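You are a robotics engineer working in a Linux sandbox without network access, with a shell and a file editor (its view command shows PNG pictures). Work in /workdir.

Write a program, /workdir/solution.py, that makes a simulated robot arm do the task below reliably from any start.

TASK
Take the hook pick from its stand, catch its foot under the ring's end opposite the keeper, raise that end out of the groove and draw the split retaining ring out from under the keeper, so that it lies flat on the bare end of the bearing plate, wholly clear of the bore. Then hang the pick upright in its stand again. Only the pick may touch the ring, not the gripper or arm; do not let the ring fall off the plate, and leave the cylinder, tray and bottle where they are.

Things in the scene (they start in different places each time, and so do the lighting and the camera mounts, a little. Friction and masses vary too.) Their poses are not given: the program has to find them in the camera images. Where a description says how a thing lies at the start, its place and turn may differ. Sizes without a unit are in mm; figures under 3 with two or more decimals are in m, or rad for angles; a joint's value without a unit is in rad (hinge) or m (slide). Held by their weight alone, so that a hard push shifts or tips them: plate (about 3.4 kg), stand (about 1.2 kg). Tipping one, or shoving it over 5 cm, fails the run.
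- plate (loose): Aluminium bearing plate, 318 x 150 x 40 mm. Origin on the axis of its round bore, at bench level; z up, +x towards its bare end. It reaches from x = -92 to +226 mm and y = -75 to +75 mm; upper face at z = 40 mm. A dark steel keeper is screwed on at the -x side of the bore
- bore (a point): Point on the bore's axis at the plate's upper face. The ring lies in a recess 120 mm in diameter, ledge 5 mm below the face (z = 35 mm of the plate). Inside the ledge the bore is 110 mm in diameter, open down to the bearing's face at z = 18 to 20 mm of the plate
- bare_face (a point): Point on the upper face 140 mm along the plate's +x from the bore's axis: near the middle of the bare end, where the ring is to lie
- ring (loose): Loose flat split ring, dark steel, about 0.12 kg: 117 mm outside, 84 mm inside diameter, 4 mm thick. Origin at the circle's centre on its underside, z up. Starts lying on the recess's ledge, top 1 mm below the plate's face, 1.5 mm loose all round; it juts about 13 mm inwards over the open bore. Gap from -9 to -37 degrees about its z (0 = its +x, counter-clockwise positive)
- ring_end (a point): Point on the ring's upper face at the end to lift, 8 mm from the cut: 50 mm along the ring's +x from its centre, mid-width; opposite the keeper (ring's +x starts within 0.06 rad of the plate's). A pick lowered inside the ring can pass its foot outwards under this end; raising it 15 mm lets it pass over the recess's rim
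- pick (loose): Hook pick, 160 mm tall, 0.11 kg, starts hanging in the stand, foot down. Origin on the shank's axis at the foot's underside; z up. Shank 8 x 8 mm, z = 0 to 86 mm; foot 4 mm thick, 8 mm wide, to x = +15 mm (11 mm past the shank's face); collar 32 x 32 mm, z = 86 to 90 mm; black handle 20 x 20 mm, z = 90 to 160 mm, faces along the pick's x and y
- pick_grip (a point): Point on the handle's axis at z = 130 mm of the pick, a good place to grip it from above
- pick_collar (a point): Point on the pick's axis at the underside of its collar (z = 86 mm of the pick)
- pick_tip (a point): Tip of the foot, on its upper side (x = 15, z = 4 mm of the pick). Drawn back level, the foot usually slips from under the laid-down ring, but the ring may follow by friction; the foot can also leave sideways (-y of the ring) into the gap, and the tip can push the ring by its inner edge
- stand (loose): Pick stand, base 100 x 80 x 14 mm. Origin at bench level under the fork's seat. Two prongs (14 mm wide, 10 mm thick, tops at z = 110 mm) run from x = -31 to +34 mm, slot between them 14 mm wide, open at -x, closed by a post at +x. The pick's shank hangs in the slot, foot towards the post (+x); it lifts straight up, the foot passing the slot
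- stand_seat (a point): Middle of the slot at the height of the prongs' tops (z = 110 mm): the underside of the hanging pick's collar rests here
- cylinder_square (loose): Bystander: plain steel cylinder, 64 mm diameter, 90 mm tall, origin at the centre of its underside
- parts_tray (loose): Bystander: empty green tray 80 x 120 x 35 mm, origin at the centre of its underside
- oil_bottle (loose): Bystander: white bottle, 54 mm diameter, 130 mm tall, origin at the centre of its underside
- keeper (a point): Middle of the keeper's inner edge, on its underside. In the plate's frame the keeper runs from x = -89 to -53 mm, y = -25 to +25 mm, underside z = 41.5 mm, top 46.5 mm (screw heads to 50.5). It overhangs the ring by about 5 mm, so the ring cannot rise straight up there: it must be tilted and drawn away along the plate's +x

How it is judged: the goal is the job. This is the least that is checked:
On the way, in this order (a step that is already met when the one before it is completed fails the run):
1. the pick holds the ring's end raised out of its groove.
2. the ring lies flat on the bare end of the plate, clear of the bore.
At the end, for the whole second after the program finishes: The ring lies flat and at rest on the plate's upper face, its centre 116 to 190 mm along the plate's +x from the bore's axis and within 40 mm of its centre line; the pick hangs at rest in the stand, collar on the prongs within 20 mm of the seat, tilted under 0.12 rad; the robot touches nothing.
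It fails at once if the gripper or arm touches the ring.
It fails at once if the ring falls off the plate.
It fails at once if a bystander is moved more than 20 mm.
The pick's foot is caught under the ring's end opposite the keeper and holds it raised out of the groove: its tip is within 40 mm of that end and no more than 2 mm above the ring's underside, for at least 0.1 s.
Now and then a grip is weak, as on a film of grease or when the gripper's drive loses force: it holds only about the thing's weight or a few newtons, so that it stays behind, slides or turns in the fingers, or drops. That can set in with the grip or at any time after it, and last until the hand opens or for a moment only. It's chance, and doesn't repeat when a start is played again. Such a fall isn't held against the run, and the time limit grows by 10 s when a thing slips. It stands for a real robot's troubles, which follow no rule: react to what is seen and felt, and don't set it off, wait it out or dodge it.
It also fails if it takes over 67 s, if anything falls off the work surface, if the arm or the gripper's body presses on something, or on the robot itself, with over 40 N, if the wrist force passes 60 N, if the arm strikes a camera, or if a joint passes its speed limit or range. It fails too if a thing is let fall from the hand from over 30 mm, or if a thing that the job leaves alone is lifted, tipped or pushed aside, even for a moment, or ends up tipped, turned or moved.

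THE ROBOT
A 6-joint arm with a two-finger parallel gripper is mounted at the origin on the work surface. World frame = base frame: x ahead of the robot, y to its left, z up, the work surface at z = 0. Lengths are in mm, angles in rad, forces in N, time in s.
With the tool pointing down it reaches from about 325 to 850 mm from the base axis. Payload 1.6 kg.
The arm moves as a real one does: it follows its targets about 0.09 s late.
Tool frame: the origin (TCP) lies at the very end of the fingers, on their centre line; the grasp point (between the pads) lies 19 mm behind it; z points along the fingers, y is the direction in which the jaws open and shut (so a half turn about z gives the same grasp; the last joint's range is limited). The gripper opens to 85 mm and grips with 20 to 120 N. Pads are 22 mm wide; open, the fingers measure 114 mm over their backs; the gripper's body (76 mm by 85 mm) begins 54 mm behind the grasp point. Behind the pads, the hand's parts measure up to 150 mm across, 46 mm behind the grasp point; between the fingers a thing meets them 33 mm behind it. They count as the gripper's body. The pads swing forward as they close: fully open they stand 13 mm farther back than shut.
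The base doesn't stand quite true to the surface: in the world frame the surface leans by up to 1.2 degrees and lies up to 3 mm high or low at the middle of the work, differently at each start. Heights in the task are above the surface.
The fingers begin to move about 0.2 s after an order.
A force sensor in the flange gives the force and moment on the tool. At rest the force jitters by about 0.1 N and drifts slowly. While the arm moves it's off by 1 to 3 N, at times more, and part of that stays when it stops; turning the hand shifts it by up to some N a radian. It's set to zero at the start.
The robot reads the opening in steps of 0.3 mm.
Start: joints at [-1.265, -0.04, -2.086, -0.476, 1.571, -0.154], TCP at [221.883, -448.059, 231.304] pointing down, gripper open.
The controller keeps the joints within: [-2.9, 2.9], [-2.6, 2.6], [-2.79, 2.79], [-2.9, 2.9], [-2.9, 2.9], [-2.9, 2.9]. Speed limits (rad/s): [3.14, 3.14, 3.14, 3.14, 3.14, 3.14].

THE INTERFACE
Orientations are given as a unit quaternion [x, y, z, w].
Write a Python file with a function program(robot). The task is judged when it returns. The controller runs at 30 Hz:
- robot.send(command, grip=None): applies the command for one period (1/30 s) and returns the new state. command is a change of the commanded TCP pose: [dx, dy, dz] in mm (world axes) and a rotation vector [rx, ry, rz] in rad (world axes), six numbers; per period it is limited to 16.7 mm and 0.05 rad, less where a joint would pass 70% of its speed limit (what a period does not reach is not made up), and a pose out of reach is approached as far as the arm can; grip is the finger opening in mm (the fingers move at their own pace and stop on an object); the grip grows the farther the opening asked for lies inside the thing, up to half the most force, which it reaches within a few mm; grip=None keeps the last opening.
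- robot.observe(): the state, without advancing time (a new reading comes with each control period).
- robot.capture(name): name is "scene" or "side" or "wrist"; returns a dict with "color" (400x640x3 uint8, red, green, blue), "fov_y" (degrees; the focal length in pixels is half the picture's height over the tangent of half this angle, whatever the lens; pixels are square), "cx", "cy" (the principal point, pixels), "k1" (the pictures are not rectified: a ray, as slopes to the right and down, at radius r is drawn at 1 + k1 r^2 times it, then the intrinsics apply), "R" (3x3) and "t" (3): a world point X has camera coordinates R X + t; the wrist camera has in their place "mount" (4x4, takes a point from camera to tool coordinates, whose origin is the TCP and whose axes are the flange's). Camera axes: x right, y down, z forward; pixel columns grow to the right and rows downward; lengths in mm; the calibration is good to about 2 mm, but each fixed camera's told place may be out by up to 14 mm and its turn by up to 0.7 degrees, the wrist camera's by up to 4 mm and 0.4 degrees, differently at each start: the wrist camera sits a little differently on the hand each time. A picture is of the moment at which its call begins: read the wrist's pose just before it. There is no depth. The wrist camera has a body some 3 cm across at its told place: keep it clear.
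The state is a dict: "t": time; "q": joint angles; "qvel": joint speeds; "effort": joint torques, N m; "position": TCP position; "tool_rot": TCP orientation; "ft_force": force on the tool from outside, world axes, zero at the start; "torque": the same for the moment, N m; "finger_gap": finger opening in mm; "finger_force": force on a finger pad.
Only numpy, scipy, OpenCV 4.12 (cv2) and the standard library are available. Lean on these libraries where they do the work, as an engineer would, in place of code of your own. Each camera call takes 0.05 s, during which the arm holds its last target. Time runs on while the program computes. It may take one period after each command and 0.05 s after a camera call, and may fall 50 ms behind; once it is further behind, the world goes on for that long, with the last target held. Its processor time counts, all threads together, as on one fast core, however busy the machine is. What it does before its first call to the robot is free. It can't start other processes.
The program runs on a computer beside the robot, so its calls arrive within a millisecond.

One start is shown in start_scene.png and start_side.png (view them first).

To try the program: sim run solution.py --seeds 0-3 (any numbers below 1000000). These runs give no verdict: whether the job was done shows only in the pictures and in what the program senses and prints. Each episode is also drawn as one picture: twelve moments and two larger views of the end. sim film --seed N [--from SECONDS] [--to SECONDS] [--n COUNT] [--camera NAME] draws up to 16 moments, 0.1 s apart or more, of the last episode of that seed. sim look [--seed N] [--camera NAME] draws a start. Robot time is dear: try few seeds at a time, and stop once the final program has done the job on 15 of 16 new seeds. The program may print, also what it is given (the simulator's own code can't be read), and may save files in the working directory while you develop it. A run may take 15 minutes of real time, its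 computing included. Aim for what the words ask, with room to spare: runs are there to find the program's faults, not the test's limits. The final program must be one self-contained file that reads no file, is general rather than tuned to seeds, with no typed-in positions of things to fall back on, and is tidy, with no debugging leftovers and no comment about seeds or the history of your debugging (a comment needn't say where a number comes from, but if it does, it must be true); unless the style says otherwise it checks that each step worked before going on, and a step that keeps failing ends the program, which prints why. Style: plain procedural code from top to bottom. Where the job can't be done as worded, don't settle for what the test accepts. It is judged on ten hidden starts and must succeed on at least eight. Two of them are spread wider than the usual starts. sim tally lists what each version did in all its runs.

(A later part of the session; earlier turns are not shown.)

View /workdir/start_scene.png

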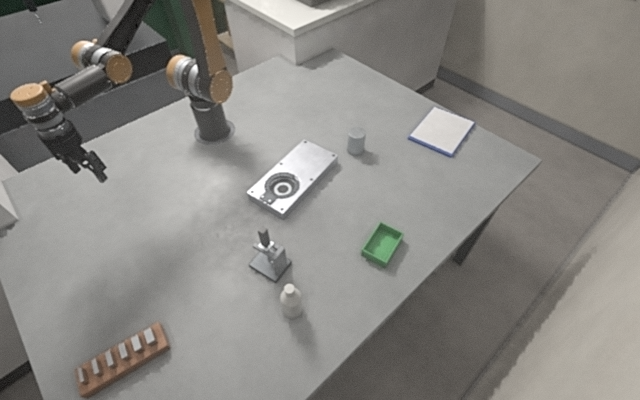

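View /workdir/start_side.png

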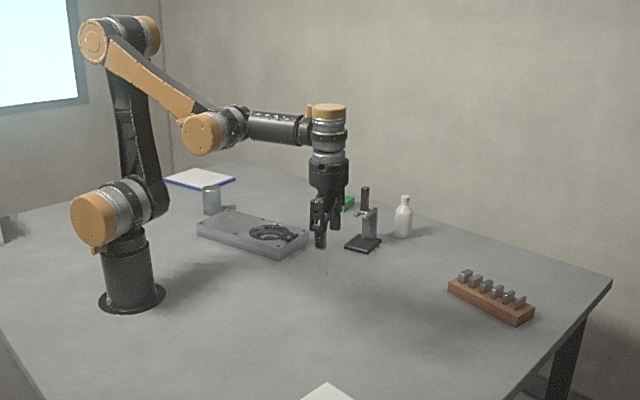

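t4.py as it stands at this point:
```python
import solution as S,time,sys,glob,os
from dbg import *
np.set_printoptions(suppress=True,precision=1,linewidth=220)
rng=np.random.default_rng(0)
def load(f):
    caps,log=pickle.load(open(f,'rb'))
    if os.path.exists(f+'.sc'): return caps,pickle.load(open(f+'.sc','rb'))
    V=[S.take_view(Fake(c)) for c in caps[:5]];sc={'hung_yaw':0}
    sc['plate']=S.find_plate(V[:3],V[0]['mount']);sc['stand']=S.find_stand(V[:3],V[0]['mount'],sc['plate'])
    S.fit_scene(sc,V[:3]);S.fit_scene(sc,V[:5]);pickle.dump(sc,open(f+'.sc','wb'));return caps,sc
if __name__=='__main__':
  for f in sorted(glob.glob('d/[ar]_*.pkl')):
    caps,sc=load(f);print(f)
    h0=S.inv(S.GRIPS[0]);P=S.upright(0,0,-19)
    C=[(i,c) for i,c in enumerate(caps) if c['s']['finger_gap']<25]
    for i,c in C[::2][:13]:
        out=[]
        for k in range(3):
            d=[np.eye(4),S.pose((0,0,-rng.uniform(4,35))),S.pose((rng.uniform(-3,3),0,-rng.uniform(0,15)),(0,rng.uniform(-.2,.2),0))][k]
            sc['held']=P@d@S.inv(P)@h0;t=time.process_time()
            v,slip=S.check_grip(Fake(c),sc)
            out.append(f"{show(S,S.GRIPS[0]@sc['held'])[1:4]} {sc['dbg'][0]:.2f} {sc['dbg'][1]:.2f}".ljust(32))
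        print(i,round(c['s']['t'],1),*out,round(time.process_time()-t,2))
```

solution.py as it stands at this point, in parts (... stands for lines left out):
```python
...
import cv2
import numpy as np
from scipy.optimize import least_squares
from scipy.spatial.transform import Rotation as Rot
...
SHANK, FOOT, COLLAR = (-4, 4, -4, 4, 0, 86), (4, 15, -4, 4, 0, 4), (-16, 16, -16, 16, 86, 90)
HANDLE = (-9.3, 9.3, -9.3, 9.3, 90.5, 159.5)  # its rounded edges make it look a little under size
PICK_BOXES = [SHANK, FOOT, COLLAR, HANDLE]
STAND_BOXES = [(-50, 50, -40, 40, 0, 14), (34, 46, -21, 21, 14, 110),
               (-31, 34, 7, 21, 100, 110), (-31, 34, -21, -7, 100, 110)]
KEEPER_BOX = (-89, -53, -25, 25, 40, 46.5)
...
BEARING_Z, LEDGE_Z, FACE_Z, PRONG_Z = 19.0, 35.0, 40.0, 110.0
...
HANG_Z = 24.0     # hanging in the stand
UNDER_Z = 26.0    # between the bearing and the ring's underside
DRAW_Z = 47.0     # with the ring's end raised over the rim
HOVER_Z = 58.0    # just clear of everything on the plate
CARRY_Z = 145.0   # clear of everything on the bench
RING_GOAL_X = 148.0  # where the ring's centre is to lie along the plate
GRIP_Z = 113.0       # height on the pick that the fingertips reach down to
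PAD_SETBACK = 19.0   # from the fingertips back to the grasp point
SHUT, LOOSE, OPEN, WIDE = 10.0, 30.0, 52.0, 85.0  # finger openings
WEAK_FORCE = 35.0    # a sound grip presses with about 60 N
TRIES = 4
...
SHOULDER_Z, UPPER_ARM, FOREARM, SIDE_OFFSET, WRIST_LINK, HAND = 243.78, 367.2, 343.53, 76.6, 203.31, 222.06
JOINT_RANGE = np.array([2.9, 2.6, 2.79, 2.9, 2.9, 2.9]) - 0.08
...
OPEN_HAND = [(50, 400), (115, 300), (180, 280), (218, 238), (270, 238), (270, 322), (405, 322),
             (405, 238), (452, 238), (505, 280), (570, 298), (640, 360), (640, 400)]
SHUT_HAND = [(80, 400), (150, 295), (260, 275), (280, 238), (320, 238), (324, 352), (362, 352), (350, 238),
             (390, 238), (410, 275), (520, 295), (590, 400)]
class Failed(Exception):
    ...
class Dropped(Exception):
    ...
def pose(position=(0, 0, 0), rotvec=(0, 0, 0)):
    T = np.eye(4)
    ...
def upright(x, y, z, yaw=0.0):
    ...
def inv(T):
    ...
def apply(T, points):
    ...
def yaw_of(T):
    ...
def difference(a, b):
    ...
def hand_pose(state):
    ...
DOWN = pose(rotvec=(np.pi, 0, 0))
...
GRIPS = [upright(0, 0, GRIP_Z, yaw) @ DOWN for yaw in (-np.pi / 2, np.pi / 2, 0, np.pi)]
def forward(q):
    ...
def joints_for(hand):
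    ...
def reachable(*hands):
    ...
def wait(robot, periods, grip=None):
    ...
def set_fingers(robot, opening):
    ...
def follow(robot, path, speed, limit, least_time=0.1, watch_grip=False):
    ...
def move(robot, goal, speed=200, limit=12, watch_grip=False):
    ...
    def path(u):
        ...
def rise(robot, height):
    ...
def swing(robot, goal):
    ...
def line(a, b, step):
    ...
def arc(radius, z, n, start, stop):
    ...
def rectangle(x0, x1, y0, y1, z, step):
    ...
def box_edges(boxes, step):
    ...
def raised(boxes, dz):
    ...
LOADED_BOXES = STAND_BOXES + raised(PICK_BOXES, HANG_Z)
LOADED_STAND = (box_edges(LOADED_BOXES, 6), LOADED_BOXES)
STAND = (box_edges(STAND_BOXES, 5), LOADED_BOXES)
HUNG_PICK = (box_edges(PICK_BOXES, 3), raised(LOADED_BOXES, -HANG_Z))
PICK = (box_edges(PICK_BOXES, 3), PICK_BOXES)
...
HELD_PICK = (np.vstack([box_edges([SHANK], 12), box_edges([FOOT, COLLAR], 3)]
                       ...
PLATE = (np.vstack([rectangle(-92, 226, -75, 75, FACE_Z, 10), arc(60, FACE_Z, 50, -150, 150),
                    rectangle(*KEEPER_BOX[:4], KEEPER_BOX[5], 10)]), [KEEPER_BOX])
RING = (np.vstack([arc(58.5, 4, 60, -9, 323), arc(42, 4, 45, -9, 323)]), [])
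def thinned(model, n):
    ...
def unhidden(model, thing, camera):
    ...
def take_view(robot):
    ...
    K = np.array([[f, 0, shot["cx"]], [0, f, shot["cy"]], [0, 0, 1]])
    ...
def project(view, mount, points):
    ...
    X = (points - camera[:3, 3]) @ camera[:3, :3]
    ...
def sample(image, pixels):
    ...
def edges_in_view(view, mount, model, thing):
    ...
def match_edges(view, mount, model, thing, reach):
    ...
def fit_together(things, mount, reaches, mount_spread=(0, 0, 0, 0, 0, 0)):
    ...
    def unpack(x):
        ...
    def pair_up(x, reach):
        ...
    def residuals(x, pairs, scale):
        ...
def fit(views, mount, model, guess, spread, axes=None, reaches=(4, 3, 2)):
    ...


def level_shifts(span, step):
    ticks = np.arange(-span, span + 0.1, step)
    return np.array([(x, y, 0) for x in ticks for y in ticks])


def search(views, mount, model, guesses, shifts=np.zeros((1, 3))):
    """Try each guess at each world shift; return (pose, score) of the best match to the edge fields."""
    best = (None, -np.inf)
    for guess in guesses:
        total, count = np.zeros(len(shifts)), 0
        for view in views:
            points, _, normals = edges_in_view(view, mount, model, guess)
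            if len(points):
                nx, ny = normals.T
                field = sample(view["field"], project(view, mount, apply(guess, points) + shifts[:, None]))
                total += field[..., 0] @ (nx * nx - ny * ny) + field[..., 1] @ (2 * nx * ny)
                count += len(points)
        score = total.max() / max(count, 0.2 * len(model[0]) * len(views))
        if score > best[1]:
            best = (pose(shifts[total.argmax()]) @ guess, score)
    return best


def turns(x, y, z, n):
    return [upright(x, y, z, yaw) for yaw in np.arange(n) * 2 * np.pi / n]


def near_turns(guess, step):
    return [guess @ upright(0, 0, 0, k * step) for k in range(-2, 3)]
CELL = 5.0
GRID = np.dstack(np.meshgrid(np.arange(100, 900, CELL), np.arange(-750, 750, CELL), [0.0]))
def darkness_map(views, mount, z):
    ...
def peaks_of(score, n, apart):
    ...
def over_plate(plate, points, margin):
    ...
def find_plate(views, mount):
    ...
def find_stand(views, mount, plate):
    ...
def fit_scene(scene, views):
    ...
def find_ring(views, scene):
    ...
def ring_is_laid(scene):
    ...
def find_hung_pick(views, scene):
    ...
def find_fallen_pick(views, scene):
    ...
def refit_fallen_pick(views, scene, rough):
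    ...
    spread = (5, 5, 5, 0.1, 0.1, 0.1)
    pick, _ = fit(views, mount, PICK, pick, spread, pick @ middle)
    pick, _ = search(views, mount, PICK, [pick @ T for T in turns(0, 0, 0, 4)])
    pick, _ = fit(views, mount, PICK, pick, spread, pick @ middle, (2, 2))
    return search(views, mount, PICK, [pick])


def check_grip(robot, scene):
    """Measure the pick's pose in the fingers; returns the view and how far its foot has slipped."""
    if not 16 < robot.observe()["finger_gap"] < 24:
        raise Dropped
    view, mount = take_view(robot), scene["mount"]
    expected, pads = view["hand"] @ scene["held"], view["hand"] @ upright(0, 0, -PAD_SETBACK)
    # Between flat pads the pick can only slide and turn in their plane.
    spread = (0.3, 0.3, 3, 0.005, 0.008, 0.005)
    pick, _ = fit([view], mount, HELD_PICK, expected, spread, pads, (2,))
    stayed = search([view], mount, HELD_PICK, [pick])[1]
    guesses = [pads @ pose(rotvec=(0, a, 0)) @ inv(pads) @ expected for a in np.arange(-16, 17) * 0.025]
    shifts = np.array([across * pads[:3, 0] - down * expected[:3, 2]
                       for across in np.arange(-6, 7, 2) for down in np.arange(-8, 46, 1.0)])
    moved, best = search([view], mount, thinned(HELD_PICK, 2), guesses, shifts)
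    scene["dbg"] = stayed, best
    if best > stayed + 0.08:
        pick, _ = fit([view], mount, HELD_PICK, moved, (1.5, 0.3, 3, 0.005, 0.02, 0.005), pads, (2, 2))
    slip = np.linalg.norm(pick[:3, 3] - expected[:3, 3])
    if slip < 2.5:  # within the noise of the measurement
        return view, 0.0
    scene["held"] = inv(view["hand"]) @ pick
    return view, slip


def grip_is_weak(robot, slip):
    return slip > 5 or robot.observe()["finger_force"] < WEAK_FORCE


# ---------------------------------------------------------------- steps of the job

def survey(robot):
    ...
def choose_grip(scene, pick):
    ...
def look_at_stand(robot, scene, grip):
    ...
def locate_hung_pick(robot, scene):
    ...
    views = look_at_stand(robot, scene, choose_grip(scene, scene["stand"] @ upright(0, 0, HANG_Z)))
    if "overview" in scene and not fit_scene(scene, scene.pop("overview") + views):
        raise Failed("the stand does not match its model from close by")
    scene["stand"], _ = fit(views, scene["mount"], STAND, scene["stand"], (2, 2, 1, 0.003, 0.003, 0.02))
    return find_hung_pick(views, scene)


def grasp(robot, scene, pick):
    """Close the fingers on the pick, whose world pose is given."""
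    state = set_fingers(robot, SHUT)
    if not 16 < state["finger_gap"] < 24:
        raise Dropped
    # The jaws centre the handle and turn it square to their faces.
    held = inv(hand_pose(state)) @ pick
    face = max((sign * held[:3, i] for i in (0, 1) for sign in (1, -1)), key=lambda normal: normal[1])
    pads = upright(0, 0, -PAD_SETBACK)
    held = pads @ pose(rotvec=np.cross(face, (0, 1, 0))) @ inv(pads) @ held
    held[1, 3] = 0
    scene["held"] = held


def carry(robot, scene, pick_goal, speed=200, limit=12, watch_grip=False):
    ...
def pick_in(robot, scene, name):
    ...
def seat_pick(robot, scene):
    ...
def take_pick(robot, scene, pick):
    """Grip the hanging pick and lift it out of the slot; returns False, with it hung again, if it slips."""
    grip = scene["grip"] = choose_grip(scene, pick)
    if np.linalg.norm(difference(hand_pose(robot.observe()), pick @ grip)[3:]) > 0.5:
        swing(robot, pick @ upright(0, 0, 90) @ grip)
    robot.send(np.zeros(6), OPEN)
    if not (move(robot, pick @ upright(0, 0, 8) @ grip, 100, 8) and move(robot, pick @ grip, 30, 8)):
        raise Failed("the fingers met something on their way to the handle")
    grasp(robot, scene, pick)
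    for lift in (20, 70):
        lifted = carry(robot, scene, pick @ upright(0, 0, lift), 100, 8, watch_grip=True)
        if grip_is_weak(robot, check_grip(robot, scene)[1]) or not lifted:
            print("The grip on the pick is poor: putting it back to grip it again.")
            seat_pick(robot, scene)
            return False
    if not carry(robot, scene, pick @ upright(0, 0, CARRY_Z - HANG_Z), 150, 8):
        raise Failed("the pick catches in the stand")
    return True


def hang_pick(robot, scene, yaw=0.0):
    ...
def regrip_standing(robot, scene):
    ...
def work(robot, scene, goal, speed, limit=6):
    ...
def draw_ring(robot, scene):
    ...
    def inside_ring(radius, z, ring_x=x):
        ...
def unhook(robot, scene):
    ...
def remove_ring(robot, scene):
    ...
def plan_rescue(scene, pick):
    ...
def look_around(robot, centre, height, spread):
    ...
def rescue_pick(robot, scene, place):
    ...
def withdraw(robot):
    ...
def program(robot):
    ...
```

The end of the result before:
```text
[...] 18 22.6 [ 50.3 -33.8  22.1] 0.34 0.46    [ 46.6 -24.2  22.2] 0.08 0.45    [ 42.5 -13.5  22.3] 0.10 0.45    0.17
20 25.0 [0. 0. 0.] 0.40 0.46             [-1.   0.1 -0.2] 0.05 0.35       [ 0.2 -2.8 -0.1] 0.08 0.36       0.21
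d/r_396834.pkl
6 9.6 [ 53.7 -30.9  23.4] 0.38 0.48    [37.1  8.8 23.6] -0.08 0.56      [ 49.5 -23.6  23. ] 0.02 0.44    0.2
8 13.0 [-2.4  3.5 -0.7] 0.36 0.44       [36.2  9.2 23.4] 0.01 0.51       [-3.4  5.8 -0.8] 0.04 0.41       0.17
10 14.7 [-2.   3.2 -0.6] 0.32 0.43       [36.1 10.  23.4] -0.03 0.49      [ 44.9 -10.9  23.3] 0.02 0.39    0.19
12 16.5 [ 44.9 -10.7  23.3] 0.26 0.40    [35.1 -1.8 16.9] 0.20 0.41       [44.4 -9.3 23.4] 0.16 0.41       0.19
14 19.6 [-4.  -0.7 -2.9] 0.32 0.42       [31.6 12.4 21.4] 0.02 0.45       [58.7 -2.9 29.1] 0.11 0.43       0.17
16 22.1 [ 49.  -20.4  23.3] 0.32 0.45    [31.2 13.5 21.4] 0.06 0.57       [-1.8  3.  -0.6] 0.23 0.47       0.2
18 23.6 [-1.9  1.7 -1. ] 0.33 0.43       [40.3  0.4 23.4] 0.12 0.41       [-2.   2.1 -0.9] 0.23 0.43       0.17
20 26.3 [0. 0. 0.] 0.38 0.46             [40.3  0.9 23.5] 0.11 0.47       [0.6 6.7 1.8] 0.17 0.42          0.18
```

```bash
cd /workdir; python3 - <<'E'
s=open('solution.py').read()
a=s.index('def search(');b=s.index('def turns(')
s=s[:a]+'''def search(views, mount, model, guesses, shifts=np.zeros((1, 3))):
    """Try each guess at each world shift; return (pose, score) of the best match to the edge fields."""
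    best = (None, -np.inf)
    for guess in guesses:
        total = np.zeros(len(shifts))
        for view in views:
            points, _, normals = edges_in_view(view, mount, model, guess)
            if len(points):
                nx, ny = normals.T
                field = sample(view["field"], project(view, mount, apply(guess, points) + shifts[:, None]))
                total += field[..., 0] @ (nx * nx - ny * ny) + field[..., 1] @ (2 * nx * ny)
        score = total.max() / len(model[0]) / len(views)
        if score > best[1]:
            best = (pose(shifts[total.argmax()]) @ guess, score)
    return best


'''+s[b:]
s=s.replace("best > stayed + 0.08","best > stayed + 0.04")
open('solution.py','w').write(s)
E
sed -i 's/C\[::2\]\[:13\]/C[::3][:8]/' t4.py; OMP_NUM_THREADS=1 python3 t4.py
```

```text
d/a_390311.pkl
5 9.9 [0. 0. 0.] 0.16 0.16             [2.6 4.  2.5] -0.00 0.09         [-22.5  11.7 -11.1] 0.01 0.11    0.16
8 14.2 [0. 0. 0.] 0.23 0.23             [ 4.3 17.1  5.8] 0.02 0.12       [ 1.7 -5.1 -0.2] 0.07 0.16       0.14
11 16.5 [0. 0. 0.] 0.19 0.21             [ 4.  11.3  4.4] 0.02 0.13       [-1.6 -6.3 -2.5] 0.05 0.20       0.18
14 20.5 [0. 0. 0.] 0.21 0.22             [1.7 1.5 1.4] 0.08 0.14          [1.5 1.2 1.2] 0.12 0.22          0.2
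17 23.0 [0. 0. 0.] 0.20 0.20             [ 1.2 14.7  4.3] 0.00 0.10       [-1.3 -4.6 -2. ] 0.03 0.20       0.14
20 27.3 [0. 0. 0.] 0.21 0.20             [ 2.9 -2.4  1.1] 0.04 0.14       [2.8 4.4 2.7] 0.08 0.15          0.22
23 30.8 [0. 0. 0.] 0.17 0.17             [0.  2.7 0.7] -0.03 0.09         [ 1.1 -0.8  0.4] 0.06 0.15       0.23
d/a_393473.pkl
5 10.0 [0. 0. 0.] 0.16 0.16             [2.5 5.5 2.5] 0.04 0.13          [2.2 5.5 2.4] 0.05 0.13          0.17
8 10.6 [0. 0. 0.] 0.16 0.18             [1.1 6.2 2.2] 0.04 0.12          [1.6 2.1 1.4] 0.06 0.17          0.17
13 17.8 [0. 0. 0.] 0.21 0.21             [-1.9 14.2  2.5] -0.01 0.12      [ -2.9 -30.6 -10.1] -0.02 0.15   0.13
16 22.2 [0. 0. 0.] 0.20 0.21             [ 1.9 -4.3 -0.9] 0.05 0.14       [ 1.5 -1.4 -0.4] 0.07 0.14       0.14
19 24.7 [0. 0. 0.] 0.17 0.19             [ -7.2 -10.9  -7.1] 0.02 0.11    [ -5.4 -18.   -7.5] -0.01 0.15   0.17
22 28.4 [0. 0. 0.] 0.18 0.18             [-11.5   6.5  -8.8] 0.05 0.13    [-2.  -4.3 -2.3] 0.11 0.18       0.2
25 33.8 [-11.9  -5.9  -4.3] 0.06 0.19    [-13.7 -23.3  -9.6] -0.02 0.13   [-38.5   1.8 -20. ] 0.03 0.17    0.21
28 37.1 [-9.3 -1.6 -1.8] 0.04 0.19       [-9.4 -1.6 -1.8] 0.02 0.12       [-33.3   3.3 -16.8] 0.07 0.14    0.19
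d/a_402082.pkl
5 10.0 [0. 0. 0.] 0.11 0.12             [-26.9   8.9 -14.7] -0.02 0.10   [-1.8  2.9 -0.6] 0.09 0.12       0.2
8 10.1 [0. 0. 0.] 0.11 0.12             [-25.5   4.4  -8.2] 0.05 0.12    [-23.6   7.2 -12.9] -0.01 0.12   0.17
13 15.5 [0. 0. 0.] 0.11 0.13             [-22.2  -0.1  -8. ] 0.01 0.11    [4.2 1.4 2.4] 0.10 0.13          0.15
16 15.7 [0. 0. 0.] 0.11 0.12             [29.  13.4 21.1] -0.03 0.09      [-25.3   3.9 -14.9] 0.07 0.11    0.16
21 21.1 [0. 0. 0.] 0.12 0.13             [22.9  4.6 15.2] 0.02 0.11       [-22.    3.1  -7.3] 0.05 0.12    0.17
26 26.5 [0. 0. 0.] 0.11 0.13             [-34.2  13.6 -17. ] -0.03 0.10   [-25.6   5.5  -8. ] 0.07 0.13    0.21
29 26.6 [0. 0. 0.] 0.11 0.13             [-37.7  18.1 -19.1] -0.03 0.10   [-27.2  16.4 -12.5] -0.02 0.12   0.19
34 32.0 [-25.5   4.5  -8.1] 0.11 0.15    [-26.6   0.4  -9.8] 0.00 0.13    [-25.5   4.6  -8.1] 0.08 0.12    0.22
d/a_418284.pkl
5 10.0 [0. 0. 0.] 0.16 0.18             [ 1.4 -7.9 -0.6] 0.02 0.11       [-0.2 -6.  -1.2] 0.06 0.18       0.21
8 10.1 [ 0.2 -5.8 -0.7] 0.14 0.19       [ 0.1 -6.6 -1. ] 0.02 0.12       [ 0.3 -6.  -0.7] 0.04 0.18       0.19
13 17.0 [0. 0. 0.] 0.17 0.17             [ 8.2 -3.9  4. ] 0.05 0.10       [0.2 1.5 0.5] 0.06 0.16          0.22
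16 21.6 [0. 0. 0.] 0.19 0.19             [-0.9  0.1 -0.4] 0.01 0.11       [ 0.5 -2.  -0. ] -0.02 0.12      0.19
19 23.6 [0. 0. 0.] 0.12 0.15             [-22.1   5.4 -13.8] 0.01 0.09    [-4.5 -6.3 -4.2] 0.06 0.13       0.17
22 27.6 [0. 0. 0.] 0.16 0.16             [-5.  -7.3 -4.8] 0.08 0.16       [-5.1 -7.3 -4.8] 0.04 0.15       0.17
25 30.5 [0. 0. 0.] 0.23 0.23             [-0.8 -0.3 -0.5] 0.03 0.14       [-0.7  0.5 -0.2] 0.06 0.21       0.15
28 36.3 [0. 0. 0.] 0.21 0.21             [-0.4 -0.2 -0.3] 0.10 0.20       [-0.8 -0.9 -0.7] 0.03 0.15       0.15
d/r_388458.pkl
6 9.1 [0. 0. 0.] 0.10 0.13             [-0.   2.5  0. ] 0.05 0.12       [-0.1  5.1  0.6] -0.01 0.08      0.16
9 12.8 [0. 0. 0.] 0.19 0.22             [ 1.7 -7.3 -0.3] 0.00 0.13       [-26.9   1.6 -16.4] 0.02 0.17    0.14
12 15.5 [0. 0. 0.] 0.16 0.19             [-26.2   2.4 -15.7] 0.02 0.17    [ 0.3 -4.2 -0.4] 0.12 0.19       0.17
15 20.2 [0. 0. 0.] 0.19 0.21             [ -5.9 -10.1  -5.6] -0.01 0.10   [2.1 0.7 1.9] 0.05 0.20          0.21
18 22.6 [0. 0. 0.] 0.15 0.18             [ 8.4 -0.1  5.5] 0.03 0.11       [ 0.2 -4.1 -0.4] 0.08 0.17       0.15
d/r_396834.pkl
6 9.6 [0. 0. 0.] 0.16 0.17             [ 0.  -0.1 -0.3] 0.02 0.13       [-0.  -2.7 -1. ] 0.04 0.13       0.19
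9 13.7 [-1.9  2.8 -0.7] 0.11 0.17       [-9.5 -3.7 -7.1] 0.03 0.12       [-8.8 -7.  -7.5] 0.07 0.12       0.19
12 16.5 [-3.9 -0.2 -2.7] 0.11 0.15       [30.8 14.5 21.4] 0.01 0.09       [-3.9 -0.3 -2.7] 0.05 0.15       0.2
15 21.2 [-1.9  2.4 -0.8] 0.13 0.18       [-4.4 -1.7 -3.4] 0.08 0.12       [-1.8  3.  -0.6] 0.11 0.17       0.2
18 23.6 [-1.9  1.7 -1. ] 0.13 0.18       [ 2.  16.7  4.5] 0.04 0.10       [-2.   2.1 -0.9] 0.07 0.18       0.17
21 28.5 [0. 0. 0.] 0.14 0.16             [ 0.1 -0.1 -0.2] 0.02 0.12       [ 0.1 -0.3 -0.3] -0.00 0.12      0.2
```

```bash
cd /workdir; python3 - <<'E'
s=open('solution.py').read()
a=s.index('def check_grip');b=s.index('def grip_is_weak')
s=s[:a]+'''def cross_edges(held):
    """Where the held pick's edges that run from pad to pad cross the hand's middle, in the hand's frame.

    They are the handle's base, the far side of its top, the collar's two front edges and the foot's end.
    """
    axis = held[:3, 2]
    front = np.cross(axis, (0, 1, 0))  # towards the camera
    places = np.array([(9.5, 90.5), (-9.4, 159.4), (16, 86), (16, 90), (4, 0)])
    return held[:3, 3] + places @ np.array([front, axis])


def cross_edge_strengths(view, scene, points, row_offsets):
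    """How well the picture shows the cross edges at these points of the hand's frame."""
    slope = cv2.Sobel(view["image"], -1, 0, 1) / 8
    pixels = project(view, scene["mount"], apply(view["hand"], points))
    pixels[..., 1] += row_offsets
    wide, narrow = (sample(cv2.blur(slope, (width, 1)), pixels) for width in (21, 5))
    # The handle is darker than the collar before it and than the bench behind it.
    slopes = np.concatenate([wide[..., :2] * (-1, 1), np.abs(wide[..., 2:4]), np.abs(narrow[..., 4:])], axis=-1)
    return slopes / np.hypot(slopes, 0.08) * (1, 1, 0.3, 0.3, 0.3)


def note_grip(robot, scene):
    """Note by how many rows the handle's ends miss the model while the pick's pose is known."""
    offsets = np.arange(-3, 3.1, 0.25)
    points = np.tile(cross_edges(scene["held"]), (len(offsets), 1, 1))
    strengths = cross_edge_strengths(take_view(robot), scene, points, offsets[:, None])
    scene["row_offsets"] = offsets[strengths.argmax(axis=0)] * (strengths.max(axis=0) > 0.35)


def check_grip(robot, scene, refit=False):
    """Measure the pick's pose in the fingers; returns the view and how far its foot has slipped."""
    if not 16 < robot.observe()["finger_gap"] < 24:
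        raise Dropped
    view, held, pads = take_view(robot), scene["held"], upright(0, 0, -PAD_SETBACK)
    # Between flat pads the pick can only slide and turn in their plane; gravity favours sliding.
    angles, slides = np.arange(-40, 41) * 0.01, np.arange(-12, 46, 0.5)
    turned = [pads @ pose(rotvec=(0, angle, 0)) @ inv(pads) @ held for angle in angles]
    points = np.array([cross_edges(T) - slides[:, None, None] * T[:3, 2] for T in turned])
    score = cross_edge_strengths(view, scene, points, scene["row_offsets"]).sum(axis=2)
    score -= np.sqrt(np.abs(angles))[:, None]
    i, j = np.unravel_index(score.argmax(), score.shape)
    stayed = score[angles == 0][:, np.abs(slides) <= 1].max()
    scene["dbg"] = stayed, score[i, j], angles[i], slides[j]
    if score[i, j] > stayed + 0.3:
        held, refit = turned[i] @ upright(0, 0, -slides[j]), True
    if not refit:
        return view, 0.0
    pick, _ = fit([view], scene["mount"], HELD_PICK, view["hand"] @ held,
                  (1, 0.3, 1.5, 0.005, 0.01, 0.005), view["hand"] @ pads, (2, 2))
    before, scene["held"] = scene["held"], inv(view["hand"]) @ pick
    return view, np.linalg.norm(difference(before, scene["held"])[:3])


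'''+s[b:]
s=s.replace('''    grasp(robot, scene, pick)
    for lift in''','''    grasp(robot, scene, pick)
    note_grip(robot, scene)
    for lift in''')
open('solution.py','w').write(s)
E
cat > t5.py <<'E'
from t4 import *
for f in sorted(glob.glob('d/[ar]_*.pkl')):
    caps,sc=load(f)
    h0=S.inv(S.GRIPS[0]);P=S.upright(0,0,-19)
    C=[(i,c) for i,c in enumerate(caps) if c['s']['finger_gap']<25]
    last=-9
    for i,c in C[:int(sys.argv[1])]:
        if i>last+1: sc['held']=h0;S.note_grip(Fake(c),sc);print(f,sc['row_offsets'])
        last=i
        out=[]
        for k in range(3):
            d=[np.eye(4),S.pose((0,0,-rng.uniform(4,35))),S.pose((0,0,-rng.uniform(0,15)),(0,rng.uniform(-.2,.2),0))][k]
            sc['held']=P@d@S.inv(P)@h0;t=time.process_time()
            v,slip=S.check_grip(Fake(c),sc)
            out.append(f"{show(S,S.GRIPS[0]@sc['held'])[1:4]} {sc['dbg'][0]:.1f} {sc['dbg'][1]:.1f}".ljust(32))
        print(i,*out)
E
OMP_NUM_THREADS=1 python3 t5.py 23
```

```text
d/a_390311.pkl [-0.2 -1.8  0.  -0.   0. ]
5 [0. 0. 0.] 2.1 2.1               [ 0.5 -1.7 -0.1] -0.1 2.1        [ 0.6 -1.6 -0.1] 0.6 1.9        
6 [0. 0. 0.] 2.2 2.2               [ 0.4 -1.7 -0.2] 0.1 2.2         [ 0.1 -1.8 -0.3] 0.6 2.1        
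7 [0. 0. 0.] 2.5 2.5               [-1.3  1.9 -0.3] 0.2 2.5         [-1.4  3.8  0.1] 0.2 2.0        
8 [0. 0. 0.] 2.4 2.4               [ 0.7 -0.3  0.4] 0.4 2.4         [ 0.7 -0.8  0.2] 0.3 2.0        
9 [0. 0. 0.] 2.6 2.6               [-0.9  1.4 -0.3] 0.5 2.6         [ 0.8 -0.7  0.3] 0.7 2.4        
10 [0. 0. 0.] 2.6 2.6               [-1.   2.  -0.2] 0.2 2.6         [-1.5 -5.1 -2.1] 0.3 2.1        
11 [0. 0. 0.] 2.6 2.6               [-1.6  1.3 -0.7] 0.2 2.6         [-1.7  0.5 -0.9] 1.6 2.2        
12 [0. 0. 0.] 2.6 2.6               [1.1 0.1 0.7] -0.4 2.6           [-1.7  3.1 -0.3] 0.8 2.1        
13 [0. 0. 0.] 2.3 2.3               [1.1 0.3 0.8] 0.5 2.4            [1.3 0.9 1.1] 0.5 2.0           
14 [0. 0. 0.] 2.4 2.4               [1.  0.1 0.7] 0.5 2.4            [-1.7  1.4 -0.7] 0.3 2.1        
15 [0. 0. 0.] 2.3 2.3               [-2.   0.9 -1. ] 0.3 2.3         [1.6 1.9 1.4] 1.1 1.9           
16 [0. 0. 0.] 2.3 2.3               [-1.9  1.1 -0.9] 0.0 2.3         [-1.9  3.1 -0.4] 0.7 2.0        
17 [0. 0. 0.] 2.4 2.4               [-0.  -1.1 -0.3] 0.5 2.4         [-0.4  1.4  0.1] 0.6 2.0        
18 [0. 0. 0.] 2.4 2.4               [ 0.6 -0.8  0.1] 0.8 2.4         [ 0.2 -1.1 -0.2] 1.2 2.0        
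19 [0. 0. 0.] 2.5 2.5               [ 0.9 -0.6  0.4] 0.8 2.5         [ 0.8 -1.1  0.2] 0.7 2.2        
20 [0. 0. 0.] 2.3 2.3               [ 0.6 -1.8 -0.1] 0.1 2.3         [ 0.4 -2.6 -0.5] -0.2 1.8       
21 [0. 0. 0.] 2.5 2.5               [ 0.7 -1.5 -0. ] 0.3 2.5         [ 0.4 -2.2 -0.3] 1.4 2.0        
22 [0. 0. 0.] 2.3 2.3               [ 0.3 -1.8 -0.2] 0.1 2.3         [ 0.3 -1.9 -0.3] 0.5 2.1        
23 [0. 0. 0.] 2.3 2.3               [ 0.6 -1.6 -0.1] 0.3 2.3         [ 0.6 -1.8 -0.1] 0.3 2.0        
24 [0. 0. 0.] 2.4 2.4               [ 0.4 -1.6 -0.1] 0.3 2.4         [ 0.4 -1.   0.1] 0.4 2.1        
d/a_393473.pkl [-0.2 -0.5  0.  -0.  -0. ]
5 [0. 0. 0.] 2.4 2.4               [-1.4 -0.4 -0.6] 0.5 2.4         [-1.3 -0.2 -0.5] 0.7 2.2        
6 [0. 0. 0.] 2.4 2.4               [-1.3 -0.1 -0.5] 0.7 2.3         [-1.3 -0.1 -0.5] 0.5 2.0        
7 [0. 0. 0.] 2.4 2.4               [-1.4 -0.1 -0.5] 0.9 2.3         [-37.5 -18.7 -13.3] 0.8 2.0     
8 [0. 0. 0.] 2.4 2.4               [-1.4 -0.2 -0.6] 0.8 2.4         [-1.4 -0.2 -0.6] 0.7 2.3        
9 [0. 0. 0.] 2.4 2.4               [-1.3 -0.5 -0.6] 0.4 2.5         [-1.2 -0.5 -0.6] 0.7 2.2        
d/a_393473.pkl [ 0.8  0.2 -0.  -0.  -0. ]
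12 [0. 0. 0.] 2.1 2.1               [-0.3 -0.7 -0.3] 0.6 2.1         [0.8 1.6 0.9] 1.2 1.8           
13 [0. 0. 0.] 2.3 2.3               [ 0.3 -0.4 -0. ] 0.3 2.3         [-19.1 -19.8  -6.8] 0.2 2.1     
14 [0. 0. 0.] 2.1 2.2               [-3.  -0.4 -1.3] 0.6 2.2         [-3.9 -1.3 -2. ] 0.7 2.0        
15 [0. 0. 0.] 2.3 2.4               [-2.   0.7 -0.5] 0.8 2.4         [-1.4  1.9  0.1] 1.2 2.2        
16 [0. 0. 0.] 2.2 2.3               [-4.1 -1.1 -2. ] 0.5 2.3         [-4.9 -2.5 -2.9] 0.9 1.8        
17 [0. 0. 0.] 2.2 2.2               [0.1 0.4 0.1] 0.4 2.2            [-23.1  12.  -10.6] 1.3 1.9     
18 [0. 0. 0.] 2.3 2.3               [-1.1  1.2  0. ] 0.2 2.4         [-4.4 -0.8 -2.1] 1.2 2.2        
19 [0. 0. 0.] 2.0 2.1               [-2.4  1.  -0.5] 0.3 2.1         [-4.7 -2.4 -2.7] 0.5 1.8        
20 [0. 0. 0.] 2.0 2.1               [-4.5 -1.7 -2.4] 0.2 2.1         [-17.2   9.7  -7.5] 1.6 1.9     
21 [0. 0. 0.] 2.1 2.1               [0.1 0.4 0.2] 0.7 2.1            [-4.4 -1.7 -2.5] -0.5 2.0       
22 [0. 0. 0.] 2.0 2.0               [-0.5  1.9  0.6] 0.3 2.0         [-4.6 -3.2 -3. ] 0.6 1.7        
23 [0. 0. 0.] 1.8 2.0               [-4.7 -1.7 -2.5] 0.1 2.0         [-1.5  0.9 -0.1] -0.2 2.1       
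24 [-4.  -1.3 -2.1] 1.8 2.1         [-3.9 -1.3 -2. ] 0.6 2.1         [-4.2 -1.4 -2.2] 1.5 2.1        
25 [-12.5  -6.9  -4.9] 0.2 1.9      [-12.3  -6.9  -4.8] 0.6 1.9      [-12.2  -5.6  -4.3] 0.1 1.9     
26 [-12.7  -6.9  -5. ] 0.4 2.3      [-12.5  -7.   -4.9] 0.3 2.3      [-12.8  -7.3  -5.1] 0.3 2.2     
27 [-12.5  -7.2  -5. ] 0.4 2.3      [-12.5  -7.1  -5. ] -0.1 2.3     [-12.4  -6.8  -4.9] -0.2 2.3    
28 [-11.  -12.2  -4.4] 0.2 1.9      [-10.9 -12.1  -4.3] -0.0 1.9     [12.9 -6.4  4.8] 0.7 1.8        
29 [ 12.8 -33.6   4.3] 1.0 2.1      [ 12.8 -33.5   4.3] 0.3 2.1      [ 12.9 -34.    4.3] 0.4 2.1     
d/a_402082.pkl [-1. -3.  0.  0. -0.]
5 [0. 0. 0.] 2.5 2.5               [-2.4  0.9 -0.7] 0.3 2.5         [ 22.2 -23.6   7.6] 0.5 2.5     
6 [0. 0. 0.] 2.5 2.5               [-1.  -2.3 -0.5] 0.7 2.4         [ 24.6 -20.5   9.1] 0.9 2.4     
7 [0. 0. 0.] 2.5 2.5               [-1.  -2.3 -0.5] 0.4 2.5         [-2.4  1.7 -0.5] 0.3 2.3        
8 [0. 0. 0.] 2.5 2.5               [-2.4  1.1 -0.7] 0.3 2.5         [-2.5  1.8 -0.5] 1.4 2.2        
9 [0. 0. 0.] 2.5 2.5               [-1.  -2.  -0.5] 0.6 2.4         [-2.5  1.3 -0.7] 1.3 2.3        
d/a_402082.pkl [-1. -3.  0.  0. -0.]
12 [0. 0. 0.] 2.5 2.5               [-1.9 -0.  -0.6] 0.6 2.5         [-2.1  1.3 -0.4] 1.5 2.2        
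13 [0. 0. 0.] 2.5 2.5               [-1.9  0.  -0.6] 0.9 2.5         [ 24.8 -21.5   8.9] 1.4 2.5     
14 [0. 0. 0.] 2.5 2.5               [-2.1 -2.  -1.1] 0.7 2.5         [ 22.1 -22.6   7.8] -0.3 2.5    
15 [0. 0. 0.] 2.5 2.5               [-2.   0.3 -0.6] 0.3 2.5         [ 25.9 -23.1   9.3] 1.6 2.6     
16 [0. 0. 0.] 2.5 2.5               [-2.   0.4 -0.6] 0.7 2.5         [ 25.4 -21.3  10.2] 1.7 2.2     
d/a_402082.pkl [-1.  -2.8  0.   0.  -0. ]
19 [0. 0. 0.] 2.3 2.5               [-2.6  1.4 -0.7] 0.6 2.5         [-2.4  2.3 -0.4] 1.2 2.3        
20 [0. 0. 0.] 2.3 2.5               [-2.6  1.8 -0.6] 0.8 2.5         [-6.   5.2 -2.1] -0.1 2.4       
21 [0. 0. 0.] 2.4 2.5               [-2.5  1.  -0.7] 0.9 2.5         [ 24.  -26.6   8.3] 0.8 2.4     
22 [0. 0. 0.] 2.4 2.5               [-2.5  1.1 -0.7] 0.2 2.5         [ 24.3 -18.5   9.4] 0.9 2.2     
23 [0. 0. 0.] 2.4 2.5               [-2.6  1.1 -0.8] 0.8 2.5         [-3.9  4.5 -1.7] 2.2 2.4        
d/a_402082.pkl [-1.  -2.8 -0.  -0.  -0. ]
26 [0. 0. 0.] 2.6 2.6               [-1.8  1.5 -0.4] 0.5 2.5         [ 24.7 -19.9  10. ] 0.9 2.2     
27 [0. 0. 0.] 2.6 2.6               [-2.   1.8 -0.4] 0.3 2.5         [-1.9  1.8 -0.3] 1.7 2.3        
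28 [0. 0. 0.] 2.6 2.6               [-1.9  1.5 -0.4] 0.6 2.6         [-1.9  1.6 -0.4] 0.5 2.4        
29 [0. 0. 0.] 2.6 2.6               [-1.8  1.3 -0.4] 0.5 2.5         [ 21.3 -22.5   7.5] 0.6 2.4     
30 [0. 0. 0.] 2.5 2.5               [-1.9  1.4 -0.5] 0.3 2.5         [-1.8  1.2 -0.8] 2.4 2.5        
d/a_402082.pkl [-1. -3.  0.  0. -0.]
33 [0. 0. 0.] 2.5 2.5               [-2.1  1.6 -0.5] 0.8 2.5         [ 25.6 -23.9   9.5] 0.8 2.4     
34 [0. 0. 0.] 2.5 2.5               [-0.9 -2.  -0.4] 0.7 2.4         [ 25.5 -21.8  10. ] 1.5 2.2     
35 [0. 0. 0.] 2.4 2.4               [-2.3  1.5 -0.5] 0.3 2.5         [-2.2  1.  -0.6] 0.6 2.4        
d/a_418284.pkl [-1.2 -3.   0.  -0.  -0. ]
5 [0. 0. 0.] 2.3 2.3               [ 0.4 -4.1 -0.3] 1.3 2.3         [-1.8 -0.2 -0.8] 1.2 2.1        
6 [0. 0. 0.] 2.3 2.3               [ 0.3 -4.4 -0.4] 0.4 2.3         [-1.2 -2.7 -1. ] 0.4 2.2        
7 [0. 0. 0.] 2.2 2.3               [ 0.3 -4.  -0.2] 0.6 2.3         [-0.7 -1.3 -0.2] 1.1 2.1        
8 [0. 0. 0.] 2.3 2.4               [ 0.3 -4.5 -0.3] 0.4 2.4         [-15.8  11.2  -6.7] 0.4 2.2     
9 [0. 0. 0.] 2.5 2.5               [ 0.7 -2.   0. ] 0.4 2.5         [ 0.5 -2.4 -0.2] 0.6 2.1        
d/a_418284.pkl [-0.2  0.2  0.   0.  -0. ]
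12 [0. 0. 0.] 2.1 2.1               [-0.8 -0.3 -0.6] 0.2 2.1         [-1.1 -1.1 -0.9] -0.0 1.8       
13 [0. 0. 0.] 2.2 2.3               [-0.5  0.1 -0.3] 0.7 2.3         [-1.2 -1.5 -1.1] -0.6 1.8       
14 [0. 0. 0.] 1.7 2.0               [-6.8 -0.2 -2.8] 0.1 2.0         [-6.6 -0.2 -2.7] 1.3 1.9        
15 [0. 0. 0.] 1.6 1.9               [-8.6 -0.8 -3.8] 0.3 1.9         [-6.8 -0.2 -2.9] 0.2 1.6        
16 [-6.7 -0.9 -3.1] 1.5 1.8         [-6.9 -1.1 -3.2] 0.5 1.8         [-6.8 -1.  -3.1] 1.1 1.8        
17 [0. 0. 0.] 1.5 1.8               [-1.  -0.2 -0.6] 0.2 1.8         [-11.7   0.1  -4.7] 0.3 1.7     
18 [0. 0. 0.] 1.6 1.8               [-8.5 -1.6 -4. ] 0.3 1.8         [-8.4 -3.3 -4.6] 0.5 1.5        
19 [0. 0. 0.] 1.5 1.7               [-6.   0.6 -2.2] 1.0 1.7         [-18.9  10.3  -8.2] 1.6 1.7     
20 [0. 0. 0.] 1.5 1.7               [-6.7 -0.4 -2.9] 0.3 1.7         [-7.8 -2.4 -4. ] 0.3 1.5        
21 [0. 0. 0.] 1.6 1.7               [-21.8   0.3  -9. ] 0.1 1.7      [-22.2  -0.   -9.4] 1.3 1.7     
22 [0. 0. 0.] 1.7 1.7               [-22.   -0.1  -9.3] 0.3 1.7      [-22.3  -0.4  -9.5] 0.2 1.6     
23 [0. 0. 0.] 2.0 2.0               [-1.  -0.1 -0.6] 0.2 2.0         [-21.3   1.1  -8.5] 0.3 2.0     
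24 [0. 0. 0.] 2.3 2.3               [-0.8  0.2 -0.4] 1.0 2.4         [-12.9   9.4  -5.6] 0.6 2.2     
25 [0. 0. 0.] 2.3 2.3               [-0.6 -0.  -0.4] 0.2 2.3         [-0.8 -0.6 -0.6] 1.3 2.1        
26 [0. 0. 0.] 2.1 2.1               [-0.6 -0.1 -0.4] 0.2 2.1         [-0.6  0.1 -0.3] 0.9 1.8        
27 [0. 0. 0.] 2.2 2.2               [-0.5 -0.1 -0.3] 0.2 2.2         [-13.6   8.5  -6.3] -0.3 2.1    
28 [0. 0. 0.] 2.4 2.4               [-0.4 -0.1 -0.3] 0.2 2.4         [-0.8 -0.9 -0.8] 0.5 2.2        
29 [0. 0. 0.] 2.4 2.4               [-0.5 -0.2 -0.4] 0.8 2.4         [-13.   12.2  -5. ] 1.3 1.9     
d/r_388458.pkl [ 1.2  2.5  0.  -0.  -0. ]
6 [0. 0. 0.] 1.9 1.9               [ 1.7 -0.7  0.4] 0.3 1.9         [-22.3  -0.3  -9.3] 0.6 1.8     
7 [ 1.2 -5.5 -0.1] -0.1 1.9        [ 1.2 -5.5 -0. ] 0.5 1.9         [ 0.2 -2.9 -0.1] 0.4 1.8        
8 [ 0.4 -3.6 -0.1] 0.8 2.5         [ 0.4 -3.5 -0.1] 0.6 2.5         [ 1.6 -4.6  0.5] 1.3 2.1        
9 [ 1.8 -4.8  0.5] 0.7 2.3         [ 1.8 -4.9  0.5] 0.1 2.3         [ 1.3 -7.  -0.4] 0.5 1.9        
10 [ 0.3 -3.  -0.1] 0.6 2.2         [ 0.3 -2.9 -0.1] 0.7 2.2         [ 0.4 -2.9 -0. ] 0.9 1.8        
11 [ 1.8 -4.6  0.5] 0.5 2.1         [ 1.8 -4.6  0.5] 0.1 2.1         [ 2.  -3.7  0.9] 0.8 1.7        
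12 [ 0.2 -3.4 -0.2] 0.7 2.1         [ 0.2 -3.4 -0.2] 0.3 2.1         [ 1.6 -5.5  0.1] 0.7 1.9        
13 [ 1.4 -3.9  0.4] 0.6 2.4         [ 1.6 -4.3  0.5] 0.3 2.4         [ 1.3 -5.9 -0.1] 0.2 2.2        
14 [ 0.9 -3.   0.4] 0.6 2.4         [ 1.4 -4.2  0.4] 0.1 2.4         [ 1.7 -2.5  1. ] 0.5 2.1        
15 [ 0.4 -3.1  0. ] 0.6 2.4         [ 0.3 -3.1 -0. ] 0.4 2.4         [ 0.7 -2.6  0.3] 0.6 2.3        
16 [ 0.4 -3.5 -0.1] 0.7 2.3         [ 0.4 -3.5 -0.1] 0.5 2.3         [ 0.8 -2.4  0.4] 0.5 2.0        
17 [ 0.3 -3.7 -0.2] 0.7 2.3         [ 0.3 -3.7 -0.2] 0.5 2.3         [ 0.4 -3.7 -0.1] -0.8 2.2       
18 [ 0.3 -3.6 -0.2] 0.9 2.5         [ 0.2 -3.5 -0.2] 0.2 2.5         [ 0.6 -3.1  0.1] 0.8 2.5        
19 [ 0.2 -2.8 -0.1] 0.1 1.9         [ 0.2 -2.8 -0.1] 0.5 1.9         [-14.8  -3.6  -5.7] 0.7 1.8     
20 [ 0.2 -2.8 -0.1] 0.2 2.0         [ 0.2 -2.8 -0.1] 0.5 2.0         [ 1.4 -6.3 -0.2] 0.4 1.5        
d/r_396834.pkl [ 0.5  3.   0.   0.  -0. ]
6 [0. 0. 0.] 2.3 2.3               [ 0.   0.3 -0.1] 0.5 2.3         [-18.7   2.9  -8.1] 1.8 2.0     
7 [0. 0. 0.] 2.4 2.4               [ 0.1  0.2 -0.1] 0.4 2.4         [ 0.   0.1 -0.2] 0.4 2.3        
8 [0. 0. 0.] 2.3 2.4               [-1.1  0.1 -0.5] -0.1 2.4        [-0.5  1.1 -0. ] 1.1 2.1        
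9 [0. 0. 0.] 2.2 2.2               [-0.5 -0.3 -0.6] -0.1 2.2        [-0.8 -1.  -1. ] 0.1 1.9        
10 [0. 0. 0.] 2.5 2.5               [-0.1  0.9  0. ] 0.7 2.5         [-1.6  3.4 -0.3] 1.2 2.2        
11 [0. 0. 0.] 2.4 2.4               [ 0.3 -0.8 -0.2] 0.1 2.4         [-1.5  3.9 -0.1] 1.4 2.1        
12 [0. 0. 0.] 2.3 2.3               [0.5 0.7 0.2] -0.1 2.3           [17.6  6.9  7.7] 1.8 2.0        
13 [0. 0. 0.] 2.2 2.2               [ 0.7 -0.3  0.1] 1.0 2.2         [-0.6 -0.8 -0.8] 0.6 1.9        
14 [0. 0. 0.] 2.2 2.2               [0.3 0.6 0.1] 0.1 2.2            [20.1  3.2  8.1] 0.1 1.9        
15 [0. 0. 0.] 2.2 2.2               [-0.4  1.6 -0.1] 1.0 2.2         [ 0.3  0.4 -0.1] -0.4 2.0       
16 [0. 0. 0.] 2.5 2.5               [-0.7  2.4 -0.1] 0.9 2.5         [-1.7  2.1 -0.8] -0.8 2.3       
17 [0. 0. 0.] 2.5 2.5               [-0.6  2.5  0. ] 0.6 2.5         [-0.7  2.6 -0. ] 0.7 2.3        
18 [0. 0. 0.] 2.5 2.5               [0.2 0.3 0. ] 0.6 2.5            [-0.8 -1.1 -1. ] 0.4 2.2        
19 [0. 0. 0.] 2.4 2.5               [0.3 0.6 0.1] 0.3 2.4            [0.4 0.8 0.2] 0.2 2.2           
20 [0. 0. 0.] 2.3 2.3               [ 0.1  0.4 -0.1] 0.2 2.3         [ 22.7 -18.9   8.3] 1.5 2.1     
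21 [0. 0. 0.] 2.0 2.0               [ 0.1  0.1 -0.2] 0.3 2.0         [-18.3   4.5  -8. ] 1.5 1.8
```

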